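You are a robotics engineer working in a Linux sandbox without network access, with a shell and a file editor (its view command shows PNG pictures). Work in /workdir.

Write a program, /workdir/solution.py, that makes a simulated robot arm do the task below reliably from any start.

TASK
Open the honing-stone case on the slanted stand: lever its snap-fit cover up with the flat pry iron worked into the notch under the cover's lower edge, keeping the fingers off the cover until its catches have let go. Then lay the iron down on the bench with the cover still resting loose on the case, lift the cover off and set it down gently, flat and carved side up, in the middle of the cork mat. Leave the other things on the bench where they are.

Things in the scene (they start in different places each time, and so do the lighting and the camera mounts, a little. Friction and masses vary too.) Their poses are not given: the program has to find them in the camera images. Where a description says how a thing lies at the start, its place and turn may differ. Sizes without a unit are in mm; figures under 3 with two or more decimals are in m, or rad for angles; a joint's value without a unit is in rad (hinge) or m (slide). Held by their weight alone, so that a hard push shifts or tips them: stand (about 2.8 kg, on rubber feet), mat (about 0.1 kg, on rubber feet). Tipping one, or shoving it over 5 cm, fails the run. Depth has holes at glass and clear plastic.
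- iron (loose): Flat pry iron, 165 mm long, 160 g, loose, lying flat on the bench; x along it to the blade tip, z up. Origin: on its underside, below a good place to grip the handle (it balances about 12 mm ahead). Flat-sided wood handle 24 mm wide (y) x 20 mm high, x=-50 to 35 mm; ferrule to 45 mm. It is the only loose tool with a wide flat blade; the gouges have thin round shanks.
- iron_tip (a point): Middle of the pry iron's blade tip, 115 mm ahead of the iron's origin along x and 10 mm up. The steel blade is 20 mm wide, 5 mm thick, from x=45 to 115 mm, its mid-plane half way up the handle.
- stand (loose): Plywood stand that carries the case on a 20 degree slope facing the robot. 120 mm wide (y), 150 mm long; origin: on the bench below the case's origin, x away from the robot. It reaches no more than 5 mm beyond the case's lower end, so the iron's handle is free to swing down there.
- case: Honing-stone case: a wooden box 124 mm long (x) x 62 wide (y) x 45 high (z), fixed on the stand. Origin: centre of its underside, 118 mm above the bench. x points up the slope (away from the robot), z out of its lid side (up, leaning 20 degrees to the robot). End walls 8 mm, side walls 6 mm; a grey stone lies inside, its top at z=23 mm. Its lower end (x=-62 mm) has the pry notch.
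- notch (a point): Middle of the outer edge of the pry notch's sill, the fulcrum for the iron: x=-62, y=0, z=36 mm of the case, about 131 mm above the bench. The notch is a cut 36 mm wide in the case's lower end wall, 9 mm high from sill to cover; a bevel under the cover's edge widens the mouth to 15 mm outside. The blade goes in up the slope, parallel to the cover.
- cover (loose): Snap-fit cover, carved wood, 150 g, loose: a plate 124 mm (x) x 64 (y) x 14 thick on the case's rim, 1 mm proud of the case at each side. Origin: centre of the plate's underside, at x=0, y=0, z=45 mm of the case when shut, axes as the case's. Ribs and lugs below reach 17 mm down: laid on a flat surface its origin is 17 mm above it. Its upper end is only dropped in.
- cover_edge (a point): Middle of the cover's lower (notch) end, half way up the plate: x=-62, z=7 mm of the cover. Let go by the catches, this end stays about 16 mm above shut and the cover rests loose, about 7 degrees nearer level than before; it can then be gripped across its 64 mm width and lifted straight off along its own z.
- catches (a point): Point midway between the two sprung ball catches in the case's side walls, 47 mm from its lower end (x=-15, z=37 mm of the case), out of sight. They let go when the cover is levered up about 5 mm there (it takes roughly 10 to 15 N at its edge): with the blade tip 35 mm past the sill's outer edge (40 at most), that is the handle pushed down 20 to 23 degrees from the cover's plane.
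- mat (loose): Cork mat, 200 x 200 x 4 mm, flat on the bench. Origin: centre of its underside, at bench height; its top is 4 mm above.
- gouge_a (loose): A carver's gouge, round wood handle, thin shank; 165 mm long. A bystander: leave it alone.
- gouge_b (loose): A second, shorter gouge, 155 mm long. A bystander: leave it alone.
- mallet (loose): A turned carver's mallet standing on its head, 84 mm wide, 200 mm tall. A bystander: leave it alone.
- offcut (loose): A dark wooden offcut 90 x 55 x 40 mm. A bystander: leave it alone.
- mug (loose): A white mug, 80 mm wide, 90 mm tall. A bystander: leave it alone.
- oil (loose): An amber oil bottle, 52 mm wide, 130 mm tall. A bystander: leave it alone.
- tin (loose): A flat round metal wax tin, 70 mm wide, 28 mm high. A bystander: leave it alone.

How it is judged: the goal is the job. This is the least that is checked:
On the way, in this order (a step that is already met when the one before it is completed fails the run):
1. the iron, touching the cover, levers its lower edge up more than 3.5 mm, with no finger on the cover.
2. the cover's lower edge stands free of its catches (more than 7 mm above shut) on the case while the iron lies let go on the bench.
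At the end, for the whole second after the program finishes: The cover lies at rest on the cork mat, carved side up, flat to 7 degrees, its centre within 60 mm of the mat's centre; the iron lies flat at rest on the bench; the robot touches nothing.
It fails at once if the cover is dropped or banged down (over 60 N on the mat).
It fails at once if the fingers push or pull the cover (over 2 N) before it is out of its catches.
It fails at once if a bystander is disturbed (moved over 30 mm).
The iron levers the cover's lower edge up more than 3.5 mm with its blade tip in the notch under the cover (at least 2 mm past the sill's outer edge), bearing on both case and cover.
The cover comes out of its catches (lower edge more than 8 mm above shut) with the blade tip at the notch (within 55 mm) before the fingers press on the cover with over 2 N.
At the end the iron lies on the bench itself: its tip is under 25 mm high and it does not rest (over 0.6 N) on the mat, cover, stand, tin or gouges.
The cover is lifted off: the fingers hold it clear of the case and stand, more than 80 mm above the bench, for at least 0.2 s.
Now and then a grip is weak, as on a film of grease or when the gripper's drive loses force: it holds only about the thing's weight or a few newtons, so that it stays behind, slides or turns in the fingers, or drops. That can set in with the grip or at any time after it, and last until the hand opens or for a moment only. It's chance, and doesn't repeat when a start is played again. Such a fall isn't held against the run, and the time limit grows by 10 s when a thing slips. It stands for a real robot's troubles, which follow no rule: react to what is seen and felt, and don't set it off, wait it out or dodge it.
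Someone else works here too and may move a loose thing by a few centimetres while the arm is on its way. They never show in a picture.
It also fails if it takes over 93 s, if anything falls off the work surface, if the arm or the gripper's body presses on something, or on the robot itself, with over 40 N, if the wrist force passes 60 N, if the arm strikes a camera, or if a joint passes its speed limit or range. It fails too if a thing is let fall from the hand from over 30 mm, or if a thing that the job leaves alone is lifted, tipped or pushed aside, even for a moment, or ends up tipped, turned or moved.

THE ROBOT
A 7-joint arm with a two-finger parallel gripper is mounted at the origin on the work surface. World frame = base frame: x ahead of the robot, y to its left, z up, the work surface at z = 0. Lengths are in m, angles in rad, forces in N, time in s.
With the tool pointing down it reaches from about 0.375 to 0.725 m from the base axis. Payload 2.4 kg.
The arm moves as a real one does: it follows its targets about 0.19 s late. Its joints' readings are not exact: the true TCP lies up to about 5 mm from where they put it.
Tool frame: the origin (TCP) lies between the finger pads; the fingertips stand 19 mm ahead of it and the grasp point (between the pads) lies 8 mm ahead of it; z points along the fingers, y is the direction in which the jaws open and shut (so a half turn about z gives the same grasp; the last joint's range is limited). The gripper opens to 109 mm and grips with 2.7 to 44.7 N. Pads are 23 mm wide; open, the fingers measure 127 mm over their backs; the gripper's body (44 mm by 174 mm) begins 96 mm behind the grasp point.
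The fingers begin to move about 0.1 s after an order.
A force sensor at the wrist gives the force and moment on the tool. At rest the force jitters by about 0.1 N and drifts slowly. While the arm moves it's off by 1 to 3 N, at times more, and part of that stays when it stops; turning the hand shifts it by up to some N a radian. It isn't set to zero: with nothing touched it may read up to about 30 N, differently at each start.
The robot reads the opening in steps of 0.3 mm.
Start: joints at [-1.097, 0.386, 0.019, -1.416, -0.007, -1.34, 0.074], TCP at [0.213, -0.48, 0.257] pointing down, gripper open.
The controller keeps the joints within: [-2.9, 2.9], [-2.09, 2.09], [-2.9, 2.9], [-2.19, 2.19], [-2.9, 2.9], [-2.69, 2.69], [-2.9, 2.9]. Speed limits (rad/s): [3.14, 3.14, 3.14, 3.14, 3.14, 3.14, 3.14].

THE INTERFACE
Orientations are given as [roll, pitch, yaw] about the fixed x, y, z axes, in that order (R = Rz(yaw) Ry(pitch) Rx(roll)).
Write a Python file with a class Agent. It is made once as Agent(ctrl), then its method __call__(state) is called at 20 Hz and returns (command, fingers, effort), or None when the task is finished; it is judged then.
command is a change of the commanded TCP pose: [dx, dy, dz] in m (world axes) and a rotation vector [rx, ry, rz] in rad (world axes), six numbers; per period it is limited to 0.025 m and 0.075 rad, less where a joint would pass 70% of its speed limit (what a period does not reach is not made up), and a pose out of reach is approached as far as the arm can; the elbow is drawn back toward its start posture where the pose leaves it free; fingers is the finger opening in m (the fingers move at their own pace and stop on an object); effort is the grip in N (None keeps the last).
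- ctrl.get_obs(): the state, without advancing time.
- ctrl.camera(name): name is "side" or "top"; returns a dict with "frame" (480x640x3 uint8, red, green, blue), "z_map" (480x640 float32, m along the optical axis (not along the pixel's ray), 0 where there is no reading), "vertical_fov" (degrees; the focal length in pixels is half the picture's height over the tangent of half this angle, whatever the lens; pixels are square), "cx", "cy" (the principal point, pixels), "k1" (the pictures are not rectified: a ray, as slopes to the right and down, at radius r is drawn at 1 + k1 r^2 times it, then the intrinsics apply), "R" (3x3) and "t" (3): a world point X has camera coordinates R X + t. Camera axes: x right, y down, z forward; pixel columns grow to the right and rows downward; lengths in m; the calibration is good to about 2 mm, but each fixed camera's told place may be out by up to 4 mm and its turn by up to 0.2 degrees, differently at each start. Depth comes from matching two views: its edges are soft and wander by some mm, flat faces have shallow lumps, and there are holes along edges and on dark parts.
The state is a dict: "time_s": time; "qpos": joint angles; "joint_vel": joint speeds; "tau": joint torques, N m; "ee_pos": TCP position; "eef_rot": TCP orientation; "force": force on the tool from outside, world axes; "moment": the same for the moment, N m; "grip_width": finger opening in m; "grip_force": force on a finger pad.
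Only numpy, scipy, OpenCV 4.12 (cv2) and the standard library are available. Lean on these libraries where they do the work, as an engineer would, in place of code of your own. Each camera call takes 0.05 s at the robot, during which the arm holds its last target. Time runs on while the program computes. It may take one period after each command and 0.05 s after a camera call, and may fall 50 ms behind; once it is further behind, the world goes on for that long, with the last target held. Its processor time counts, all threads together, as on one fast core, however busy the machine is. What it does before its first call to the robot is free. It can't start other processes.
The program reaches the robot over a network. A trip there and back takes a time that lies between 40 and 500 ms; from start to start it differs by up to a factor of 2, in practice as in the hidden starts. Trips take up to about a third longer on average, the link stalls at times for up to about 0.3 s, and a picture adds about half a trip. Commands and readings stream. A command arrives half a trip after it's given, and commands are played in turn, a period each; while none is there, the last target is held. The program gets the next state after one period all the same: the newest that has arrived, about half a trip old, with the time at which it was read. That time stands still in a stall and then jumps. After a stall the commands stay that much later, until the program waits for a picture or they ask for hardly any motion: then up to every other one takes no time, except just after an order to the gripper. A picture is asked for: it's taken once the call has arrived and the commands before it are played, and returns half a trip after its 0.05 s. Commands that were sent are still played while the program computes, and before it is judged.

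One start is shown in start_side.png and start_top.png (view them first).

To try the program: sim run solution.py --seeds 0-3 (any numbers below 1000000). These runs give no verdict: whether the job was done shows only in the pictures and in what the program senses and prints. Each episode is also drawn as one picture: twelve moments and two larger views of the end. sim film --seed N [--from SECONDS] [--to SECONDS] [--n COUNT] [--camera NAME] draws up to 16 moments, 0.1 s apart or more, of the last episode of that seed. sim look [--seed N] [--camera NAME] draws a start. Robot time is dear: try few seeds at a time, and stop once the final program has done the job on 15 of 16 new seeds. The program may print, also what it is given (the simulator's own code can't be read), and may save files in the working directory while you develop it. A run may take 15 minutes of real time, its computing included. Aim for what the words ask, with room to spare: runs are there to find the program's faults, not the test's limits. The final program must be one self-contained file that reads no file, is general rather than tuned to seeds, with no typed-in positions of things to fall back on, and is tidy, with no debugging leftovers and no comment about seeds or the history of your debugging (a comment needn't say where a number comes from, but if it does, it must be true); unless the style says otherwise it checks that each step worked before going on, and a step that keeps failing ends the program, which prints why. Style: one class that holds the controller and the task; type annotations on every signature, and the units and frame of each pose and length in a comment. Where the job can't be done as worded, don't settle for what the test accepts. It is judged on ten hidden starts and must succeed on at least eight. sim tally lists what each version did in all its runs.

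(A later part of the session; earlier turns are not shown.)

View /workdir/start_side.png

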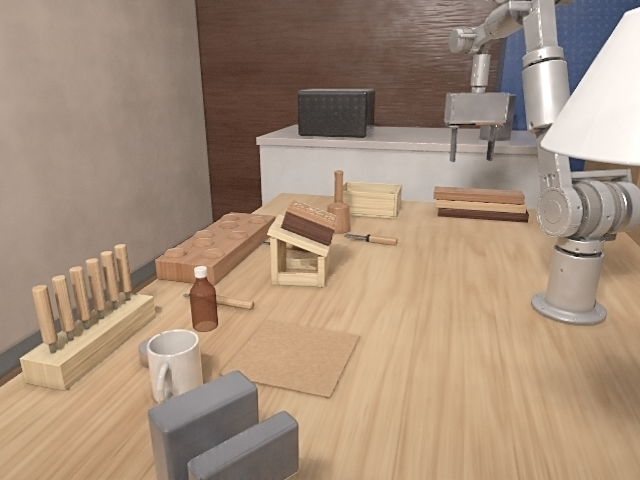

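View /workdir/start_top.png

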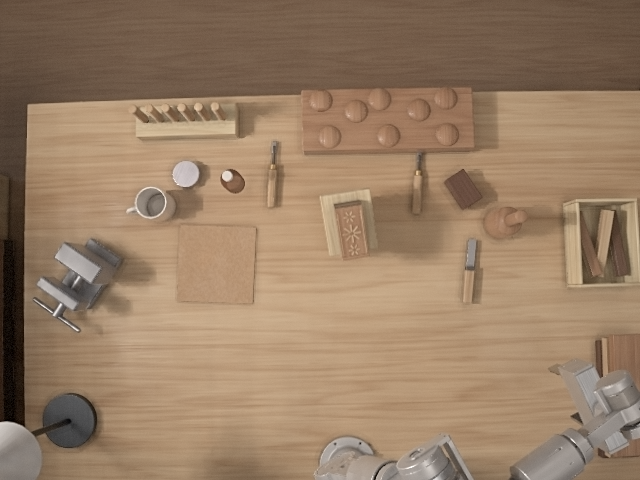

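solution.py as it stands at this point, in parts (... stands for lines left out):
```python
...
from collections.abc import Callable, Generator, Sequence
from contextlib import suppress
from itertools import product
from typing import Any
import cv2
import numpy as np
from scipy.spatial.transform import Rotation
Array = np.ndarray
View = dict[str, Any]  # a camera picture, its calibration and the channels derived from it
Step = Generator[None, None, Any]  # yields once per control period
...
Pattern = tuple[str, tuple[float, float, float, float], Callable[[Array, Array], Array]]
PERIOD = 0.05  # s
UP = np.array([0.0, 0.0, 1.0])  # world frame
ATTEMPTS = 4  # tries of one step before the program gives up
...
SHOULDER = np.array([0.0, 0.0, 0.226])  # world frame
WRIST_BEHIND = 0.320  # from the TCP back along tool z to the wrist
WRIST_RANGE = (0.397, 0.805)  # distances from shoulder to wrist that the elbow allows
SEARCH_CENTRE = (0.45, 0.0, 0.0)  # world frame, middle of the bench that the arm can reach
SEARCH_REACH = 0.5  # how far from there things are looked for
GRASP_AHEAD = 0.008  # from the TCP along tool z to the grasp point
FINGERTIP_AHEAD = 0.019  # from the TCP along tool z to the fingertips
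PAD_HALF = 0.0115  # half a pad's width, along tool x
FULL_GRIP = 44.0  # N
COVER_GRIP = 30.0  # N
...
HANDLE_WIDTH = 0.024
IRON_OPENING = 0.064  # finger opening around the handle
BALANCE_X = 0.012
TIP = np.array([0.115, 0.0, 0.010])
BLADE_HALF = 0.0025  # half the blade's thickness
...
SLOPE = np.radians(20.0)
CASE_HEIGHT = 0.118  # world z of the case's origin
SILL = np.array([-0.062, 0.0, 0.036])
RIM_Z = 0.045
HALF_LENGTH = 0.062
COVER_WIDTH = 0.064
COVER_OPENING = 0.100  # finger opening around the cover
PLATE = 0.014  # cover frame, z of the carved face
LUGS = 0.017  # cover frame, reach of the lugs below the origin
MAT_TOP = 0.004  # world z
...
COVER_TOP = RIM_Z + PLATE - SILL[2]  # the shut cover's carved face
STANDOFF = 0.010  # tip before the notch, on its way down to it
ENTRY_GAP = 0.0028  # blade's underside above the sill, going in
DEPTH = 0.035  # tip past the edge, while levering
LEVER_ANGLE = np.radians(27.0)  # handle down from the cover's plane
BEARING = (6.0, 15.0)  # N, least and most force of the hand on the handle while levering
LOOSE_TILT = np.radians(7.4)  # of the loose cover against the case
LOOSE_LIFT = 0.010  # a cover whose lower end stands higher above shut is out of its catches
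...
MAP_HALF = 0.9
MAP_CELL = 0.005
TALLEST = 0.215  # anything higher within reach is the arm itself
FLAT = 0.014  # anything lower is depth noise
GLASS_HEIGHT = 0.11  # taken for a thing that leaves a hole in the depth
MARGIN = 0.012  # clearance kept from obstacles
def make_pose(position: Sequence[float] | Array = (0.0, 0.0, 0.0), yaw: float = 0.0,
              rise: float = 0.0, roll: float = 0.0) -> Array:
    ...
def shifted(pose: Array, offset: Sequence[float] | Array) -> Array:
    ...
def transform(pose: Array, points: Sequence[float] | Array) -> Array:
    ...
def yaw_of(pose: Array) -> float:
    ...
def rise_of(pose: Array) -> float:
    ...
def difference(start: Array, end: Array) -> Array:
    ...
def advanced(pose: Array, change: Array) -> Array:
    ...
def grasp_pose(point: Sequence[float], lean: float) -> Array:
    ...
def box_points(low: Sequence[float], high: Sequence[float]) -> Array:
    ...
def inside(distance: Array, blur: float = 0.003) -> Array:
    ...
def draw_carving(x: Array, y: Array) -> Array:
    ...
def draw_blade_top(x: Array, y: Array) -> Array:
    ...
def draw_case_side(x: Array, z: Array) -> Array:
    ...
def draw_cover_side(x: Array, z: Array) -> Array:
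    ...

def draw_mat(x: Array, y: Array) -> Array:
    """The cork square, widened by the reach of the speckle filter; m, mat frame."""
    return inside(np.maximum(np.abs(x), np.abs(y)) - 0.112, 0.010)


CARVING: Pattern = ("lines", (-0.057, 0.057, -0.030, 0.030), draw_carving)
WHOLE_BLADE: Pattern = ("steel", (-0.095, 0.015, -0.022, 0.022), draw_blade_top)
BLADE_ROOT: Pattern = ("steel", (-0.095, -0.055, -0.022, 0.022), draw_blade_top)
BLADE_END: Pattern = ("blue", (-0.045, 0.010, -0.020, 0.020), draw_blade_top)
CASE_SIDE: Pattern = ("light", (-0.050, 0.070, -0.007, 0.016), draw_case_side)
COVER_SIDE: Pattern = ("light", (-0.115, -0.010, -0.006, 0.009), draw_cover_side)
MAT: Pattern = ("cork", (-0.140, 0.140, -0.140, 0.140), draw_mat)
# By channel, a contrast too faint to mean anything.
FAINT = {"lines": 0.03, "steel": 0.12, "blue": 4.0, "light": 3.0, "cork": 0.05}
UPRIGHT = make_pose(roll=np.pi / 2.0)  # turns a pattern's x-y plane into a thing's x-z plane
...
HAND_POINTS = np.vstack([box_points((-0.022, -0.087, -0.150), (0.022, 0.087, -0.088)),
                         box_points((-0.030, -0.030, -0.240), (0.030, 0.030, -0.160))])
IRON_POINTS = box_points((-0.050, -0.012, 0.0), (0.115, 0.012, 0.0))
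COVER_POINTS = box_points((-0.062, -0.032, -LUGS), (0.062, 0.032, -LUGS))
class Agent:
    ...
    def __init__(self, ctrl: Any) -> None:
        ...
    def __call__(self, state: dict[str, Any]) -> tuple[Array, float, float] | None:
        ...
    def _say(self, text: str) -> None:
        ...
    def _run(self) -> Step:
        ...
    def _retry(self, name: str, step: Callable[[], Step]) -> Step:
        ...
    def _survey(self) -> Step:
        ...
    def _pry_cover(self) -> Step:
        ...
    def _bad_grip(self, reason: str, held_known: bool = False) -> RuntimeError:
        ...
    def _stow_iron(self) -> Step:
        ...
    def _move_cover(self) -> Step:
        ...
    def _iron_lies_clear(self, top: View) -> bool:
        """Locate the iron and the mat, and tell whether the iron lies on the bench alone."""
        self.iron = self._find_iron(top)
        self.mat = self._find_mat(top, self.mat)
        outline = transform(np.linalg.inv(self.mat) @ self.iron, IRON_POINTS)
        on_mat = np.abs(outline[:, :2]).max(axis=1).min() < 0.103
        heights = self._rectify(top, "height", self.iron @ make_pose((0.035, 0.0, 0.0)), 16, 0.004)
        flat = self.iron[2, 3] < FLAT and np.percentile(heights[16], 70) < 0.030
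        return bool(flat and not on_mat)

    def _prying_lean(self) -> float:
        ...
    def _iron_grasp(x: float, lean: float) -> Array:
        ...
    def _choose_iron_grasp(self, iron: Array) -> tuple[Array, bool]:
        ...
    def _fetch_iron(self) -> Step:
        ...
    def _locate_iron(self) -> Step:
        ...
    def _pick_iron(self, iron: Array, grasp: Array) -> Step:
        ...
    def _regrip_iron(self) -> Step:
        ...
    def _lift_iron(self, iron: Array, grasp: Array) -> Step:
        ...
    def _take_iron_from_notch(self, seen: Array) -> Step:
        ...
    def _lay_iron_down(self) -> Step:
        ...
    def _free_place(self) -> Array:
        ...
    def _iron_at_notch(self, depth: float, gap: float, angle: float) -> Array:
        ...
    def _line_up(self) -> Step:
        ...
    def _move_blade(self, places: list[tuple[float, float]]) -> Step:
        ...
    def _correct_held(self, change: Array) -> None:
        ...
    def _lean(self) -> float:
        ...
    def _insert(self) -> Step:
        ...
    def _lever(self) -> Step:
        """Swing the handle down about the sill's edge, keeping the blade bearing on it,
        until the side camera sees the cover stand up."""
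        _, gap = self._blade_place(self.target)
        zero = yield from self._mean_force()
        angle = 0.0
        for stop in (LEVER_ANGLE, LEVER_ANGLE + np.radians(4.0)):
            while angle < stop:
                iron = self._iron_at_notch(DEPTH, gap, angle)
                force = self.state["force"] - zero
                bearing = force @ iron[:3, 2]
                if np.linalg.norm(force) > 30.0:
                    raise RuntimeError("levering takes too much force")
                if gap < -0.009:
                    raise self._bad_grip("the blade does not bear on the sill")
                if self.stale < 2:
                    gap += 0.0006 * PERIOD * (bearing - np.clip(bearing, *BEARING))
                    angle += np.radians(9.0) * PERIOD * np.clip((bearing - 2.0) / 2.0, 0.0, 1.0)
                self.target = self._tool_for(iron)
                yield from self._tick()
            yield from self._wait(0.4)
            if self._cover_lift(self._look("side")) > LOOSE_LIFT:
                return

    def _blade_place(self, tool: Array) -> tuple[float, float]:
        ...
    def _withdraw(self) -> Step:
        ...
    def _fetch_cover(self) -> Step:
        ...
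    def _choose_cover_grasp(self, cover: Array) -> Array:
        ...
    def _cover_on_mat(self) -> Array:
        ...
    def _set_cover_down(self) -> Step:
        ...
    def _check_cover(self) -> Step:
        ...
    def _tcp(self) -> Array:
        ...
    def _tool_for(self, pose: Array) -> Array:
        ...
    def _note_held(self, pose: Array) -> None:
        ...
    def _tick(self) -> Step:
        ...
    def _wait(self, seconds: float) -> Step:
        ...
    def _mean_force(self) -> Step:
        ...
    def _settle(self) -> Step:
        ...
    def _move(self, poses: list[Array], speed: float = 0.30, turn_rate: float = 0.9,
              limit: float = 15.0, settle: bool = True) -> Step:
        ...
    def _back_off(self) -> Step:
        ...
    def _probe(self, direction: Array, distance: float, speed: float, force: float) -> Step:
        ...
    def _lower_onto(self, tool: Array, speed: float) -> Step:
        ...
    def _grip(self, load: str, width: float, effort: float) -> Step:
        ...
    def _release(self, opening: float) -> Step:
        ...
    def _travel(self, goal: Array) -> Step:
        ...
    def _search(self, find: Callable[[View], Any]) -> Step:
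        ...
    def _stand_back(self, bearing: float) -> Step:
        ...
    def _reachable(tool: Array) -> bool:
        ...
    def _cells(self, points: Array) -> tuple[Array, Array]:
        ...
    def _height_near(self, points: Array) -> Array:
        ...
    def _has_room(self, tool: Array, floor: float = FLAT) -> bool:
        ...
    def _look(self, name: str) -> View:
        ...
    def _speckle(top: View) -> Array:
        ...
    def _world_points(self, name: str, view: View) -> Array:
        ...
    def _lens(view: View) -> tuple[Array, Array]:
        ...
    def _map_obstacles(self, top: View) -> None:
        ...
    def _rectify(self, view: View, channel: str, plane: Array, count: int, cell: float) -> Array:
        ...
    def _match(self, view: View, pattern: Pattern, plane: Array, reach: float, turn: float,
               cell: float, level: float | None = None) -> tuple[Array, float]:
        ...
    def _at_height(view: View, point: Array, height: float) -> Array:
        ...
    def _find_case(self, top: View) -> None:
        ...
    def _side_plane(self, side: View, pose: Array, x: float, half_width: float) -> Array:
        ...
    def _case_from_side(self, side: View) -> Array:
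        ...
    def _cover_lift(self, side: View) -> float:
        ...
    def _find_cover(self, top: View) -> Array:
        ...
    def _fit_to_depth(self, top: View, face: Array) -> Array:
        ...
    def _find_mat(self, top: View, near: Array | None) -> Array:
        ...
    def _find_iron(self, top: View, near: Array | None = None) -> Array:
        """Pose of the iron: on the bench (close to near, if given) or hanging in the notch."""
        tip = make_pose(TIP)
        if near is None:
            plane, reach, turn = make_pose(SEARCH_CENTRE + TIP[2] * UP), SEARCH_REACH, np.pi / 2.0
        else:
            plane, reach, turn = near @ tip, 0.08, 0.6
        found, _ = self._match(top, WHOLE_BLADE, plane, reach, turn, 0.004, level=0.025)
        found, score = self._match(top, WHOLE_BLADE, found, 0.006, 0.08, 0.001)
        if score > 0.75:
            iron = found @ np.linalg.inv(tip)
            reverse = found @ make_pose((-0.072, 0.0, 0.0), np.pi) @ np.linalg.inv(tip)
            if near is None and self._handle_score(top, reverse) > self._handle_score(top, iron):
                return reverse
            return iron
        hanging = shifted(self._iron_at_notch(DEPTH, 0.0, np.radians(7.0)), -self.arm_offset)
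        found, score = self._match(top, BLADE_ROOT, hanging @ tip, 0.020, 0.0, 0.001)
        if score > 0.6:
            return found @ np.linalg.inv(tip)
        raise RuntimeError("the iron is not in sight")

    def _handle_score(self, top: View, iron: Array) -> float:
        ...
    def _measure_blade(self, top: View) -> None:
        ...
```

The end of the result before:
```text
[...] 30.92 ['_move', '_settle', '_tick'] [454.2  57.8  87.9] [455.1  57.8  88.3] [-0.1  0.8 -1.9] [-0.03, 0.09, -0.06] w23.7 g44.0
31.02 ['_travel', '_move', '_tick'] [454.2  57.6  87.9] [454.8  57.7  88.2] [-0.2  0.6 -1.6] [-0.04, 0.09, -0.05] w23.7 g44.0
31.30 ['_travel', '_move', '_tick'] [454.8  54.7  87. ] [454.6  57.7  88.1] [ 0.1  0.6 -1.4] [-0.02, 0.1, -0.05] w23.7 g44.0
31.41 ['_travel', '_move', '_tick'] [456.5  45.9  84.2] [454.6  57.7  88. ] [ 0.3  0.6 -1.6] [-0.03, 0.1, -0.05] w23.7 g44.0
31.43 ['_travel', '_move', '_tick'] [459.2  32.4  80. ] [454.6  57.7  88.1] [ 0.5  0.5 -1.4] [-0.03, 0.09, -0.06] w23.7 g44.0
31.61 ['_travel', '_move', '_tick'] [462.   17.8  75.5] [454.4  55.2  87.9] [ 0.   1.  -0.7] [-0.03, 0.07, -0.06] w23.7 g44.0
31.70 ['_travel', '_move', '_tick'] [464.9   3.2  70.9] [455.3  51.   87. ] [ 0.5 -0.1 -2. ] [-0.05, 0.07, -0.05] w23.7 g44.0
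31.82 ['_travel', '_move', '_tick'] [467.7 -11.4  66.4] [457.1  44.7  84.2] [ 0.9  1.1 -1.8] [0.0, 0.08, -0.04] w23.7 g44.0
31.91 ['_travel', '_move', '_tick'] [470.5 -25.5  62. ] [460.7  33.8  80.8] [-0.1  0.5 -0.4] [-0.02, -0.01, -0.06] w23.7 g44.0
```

```bash
cd /workdir && python3 - <<'E'
import pickle,glob,os,numpy as np
for f in sorted(glob.glob('logs/*.pkl'),key=os.path.getmtime)[-22:]:
    L=pickle.load(open(f,'rb'))[0]
    segs=[];cur=[]
    for e in L:
        if '_lever' in e[2]:
            if 'bearing' in e[3]: cur.append(e[3])
        elif cur: segs.append(cur);cur=[]
    for s in segs:
        g=np.array([x['gap'] for x in s])*1e3;b=np.array([x['bearing'] for x in s]);a=np.degrees([x['angle'] for x in s])
        ref=0;worst=0
        for gi,bi in zip(g,b):
            if bi>3: ref=min(ref,gi)
            worst=max(worst,ref-gi)
        print(os.path.basename(f),'first contact %.1f'%g[np.argmax(b>2)],'min gap %.1f'%g.min(),'max angle %.0f'%a.max(),'max free travel %.1f'%worst,'max bearing %.1f'%b.max(), 'dur %.1f'%(len(s)*.05))
E
```

```text
-0.006_0.594.pkl first contact -2.3 min gap -5.2 max angle 27 max free travel 2.4 max bearing 9.2 dur 4.8
0.012_0.588.pkl first contact -2.0 min gap -4.0 max angle 27 max free travel 2.0 max bearing 9.8 dur 4.8
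172042.pkl first contact -0.7 min gap -4.0 max angle 27 max free travel 2.8 max bearing 10.3 dur 5.4
136324.pkl first contact -1.3 min gap -4.5 max angle 27 max free travel 2.8 max bearing 10.4 dur 5.7
300585.pkl first contact -1.8 min gap -5.4 max angle 27 max free travel 2.9 max bearing 13.4 dur 5.8
257773.pkl first contact -0.8 min gap -9.0 max angle 20 max free travel 7.9 max bearing 11.5 dur 6.5
257773.pkl first contact -1.1 min gap -2.3 max angle 27 max free travel 1.7 max bearing 13.0 dur 5.0
26074.pkl first contact -1.7 min gap -5.0 max angle 27 max free travel 2.9 max bearing 9.8 dur 5.7
104969.pkl first contact -1.6 min gap -4.2 max angle 27 max free travel 2.0 max bearing 10.0 dur 5.4
143256.pkl first contact -1.9 min gap -9.0 max angle 6 max free travel 6.9 max bearing 9.4 dur 4.5
143256.pkl first contact -0.9 min gap -3.6 max angle 27 max free travel 2.1 max bearing 9.4 dur 5.4
6662.pkl first contact -0.9 min gap -9.1 max angle 20 max free travel 7.8 max bearing 10.1 dur 5.9
315162.pkl first contact -1.6 min gap -5.6 max angle 27 max free travel 3.5 max bearing 10.4 dur 5.8
221853.pkl first contact -2.2 min gap -5.4 max angle 27 max free travel 2.5 max bearing 14.4 dur 5.8
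69137.pkl first contact -2.1 min gap -4.4 max angle 27 max free travel 2.2 max bearing 10.2 dur 5.6
138758.pkl first contact 0.2 min gap -0.1 max angle 27 max free travel 0.0 max bearing 14.1 dur 4.3
246292.pkl first contact -1.8 min gap -4.0 max angle 27 max free travel 1.9 max bearing 9.7 dur 5.0
270009.pkl first contact -2.1 min gap -5.1 max angle 27 max free travel 2.3 max bearing 9.9 dur 5.8
120979.pkl first contact -1.6 min gap -5.3 max angle 27 max free travel 3.1 max bearing 10.8 dur 5.7
25113.pkl first contact -2.1 min gap -4.6 max angle 27 max free travel 2.2 max bearing 8.4 dur 5.4
282484.pkl first contact -1.1 min gap -4.3 max angle 27 max free travel 2.5 max bearing 11.0 dur 5.6
174282.pkl first contact -1.3 min gap -6.4 max angle 27 max free travel 4.5 max bearing 10.3 dur 6.2
315458.pkl first contact -2.0 min gap -9.0 max angle 23 max free travel 3.9 max bearing 11.9 dur 5.9
202446.pkl first contact -1.7 min gap -4.3 max angle 27 max free travel 1.9 max bearing 9.2 dur 5.5
```

```bash
cd /workdir && python3 - <<'E'
s=open('solution.py').read()
def rep(a,b):
    global s
    assert s.count(a)==1,a
    s=s.replace(a,b)
rep('''        angle = 0.0
        for stop in''','''        angle, borne = 0.0, min(gap, 0.0)  # borne: the lowest gap at which the sill was felt
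        for stop in''')
rep('''                if gap < -0.009:
''','''                if bearing > 3.0:
                    borne = min(borne, gap)
                if gap < borne - 0.008:
''')
rep('''        heights = self._rectify(top, "height", self.iron @ make_pose((0.035, 0.0, 0.0)), 16, 0.004)
        flat = self.iron[2, 3] < FLAT and np.percentile(heights[16], 70) < 0.030
''','''        middle = self.iron @ make_pose((0.035, 0.0, 0.0))
        heights, hidden = (self._rectify(top, channel, middle, 16, 0.004)[16]
                           for channel in ("height", "arm"))
        if np.count_nonzero(hidden == 0) < 8:
            raise RuntimeError("the arm hides the iron")
        flat = self.iron[2, 3] < FLAT and np.percentile(heights[hidden == 0], 70) < 0.030
''')
open('solution.py','w').write(s)
E
cat > chk.py <<'E'
import pickle,glob,os,numpy as np,solution as S
for f in sorted(glob.glob('logs/*.pkl'),key=os.path.getmtime):
    L,V,M,T=pickle.load(open(f,'rb'))
    ids={}
    for m in M: ids.setdefault(m[1],set()).add(m[2])
    for i,n in ids.items():
        if i and {'WHOLE_BLADE','MAT'}<=n:
            class C:
                def camera(s,name): return V[i][2]
            a=S.Agent(C());a.state=V[i][0];a.case=L[-1][7];a.mat=[m[4] for m in M if m[2]=='MAT' and m[1]==i][0]
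            top=a._look('top')
            try: r=a._iron_lies_clear(top)
            except RuntimeError as e: r=e
            mid=a.iron@S.make_pose((.035,0,0));h,hid=(a._rectify(top,c,mid,16,.004)[16] for c in('height','arm'))
            rev=a.iron@S.make_pose(S.TIP)@S.make_pose((-0.072,0,0),np.pi)@np.linalg.inv(S.make_pose(S.TIP))
            print(os.path.basename(f),'%.1f'%a.state['time_s'],r,'visible',(hid==0).sum(),'p70 %.1f'%(1e3*np.percentile(h[hid==0],70)) if (hid==0).any() else '', 'handle %.2f vs %.2f'%(a._handle_score(top,a.iron),a._handle_score(top,rev)),'yaw %.0f'%np.degrees(S.yaw_of(a.iron)))
E
python3 chk.py
```

```text
172042.pkl 37.8 True visible 33 p70 21.1 handle 0.46 vs -0.88 yaw -6
136324.pkl 60.9 True visible 30 p70 18.4 handle 0.32 vs -0.83 yaw -26
300585.pkl 65.3 True visible 32 p70 22.0 handle 0.48 vs -0.81 yaw 39
257773.pkl 67.7 True visible 33 p70 15.4 handle 0.51 vs -0.88 yaw 17
26074.pkl 35.0 True visible 33 p70 16.6 handle 0.36 vs -0.83 yaw 28
104969.pkl 37.5 True visible 33 p70 19.7 handle 0.31 vs -0.89 yaw -11
143256.pkl 72.0 True visible 28 p70 18.1 handle 0.24 vs -0.83 yaw 28
6662.pkl 38.4 True visible 33 p70 15.7 handle 0.32 vs -0.85 yaw 15
315162.pkl 39.8 True visible 31 p70 16.6 handle 0.40 vs -0.80 yaw 11
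221853.pkl 52.1 True visible 33 p70 18.0 handle 0.52 vs -1.07 yaw -11
69137.pkl 49.5 True visible 32 p70 18.1 handle 0.34 vs -1.06 yaw -17
138758.pkl 36.1 True visible 33 p70 20.8 handle 0.48 vs -0.89 yaw 4
246292.pkl 37.4 True visible 33 p70 18.4 handle 0.56 vs -0.80 yaw -18
270009.pkl 39.1 True visible 33 p70 20.0 handle 0.37 vs -1.01 yaw -9
120979.pkl 39.7 True visible 33 p70 21.5 handle 0.43 vs -0.81 yaw 10
25113.pkl 38.5 True visible 29 p70 22.4 handle 0.20 vs -0.76 yaw -16
282484.pkl 36.2 True visible 33 p70 16.2 handle 0.35 vs -0.83 yaw -18
174282.pkl 54.0 True visible 33 p70 18.0 handle 0.28 vs -0.78 yaw 18
315458.pkl 39.2 True visible 33 p70 15.5 handle 0.46 vs -1.05 yaw -6
202446.pkl 38.4 True visible 15 p70 11.9 handle -0.50 vs -1.17 yaw -5
202446.pkl 38.8 True visible 14 p70 10.4 handle -0.48 vs -1.16 yaw -5
202446.pkl 54.9 True visible 15 p70 11.4 handle -0.31 vs -0.89 yaw -21
202446.pkl 55.2 True visible 13 p70 13.3 handle -0.31 vs -0.81 yaw -21
202446.pkl 71.0 True visible 22 p70 16.1 handle 0.23 vs -0.79 yaw -36
```

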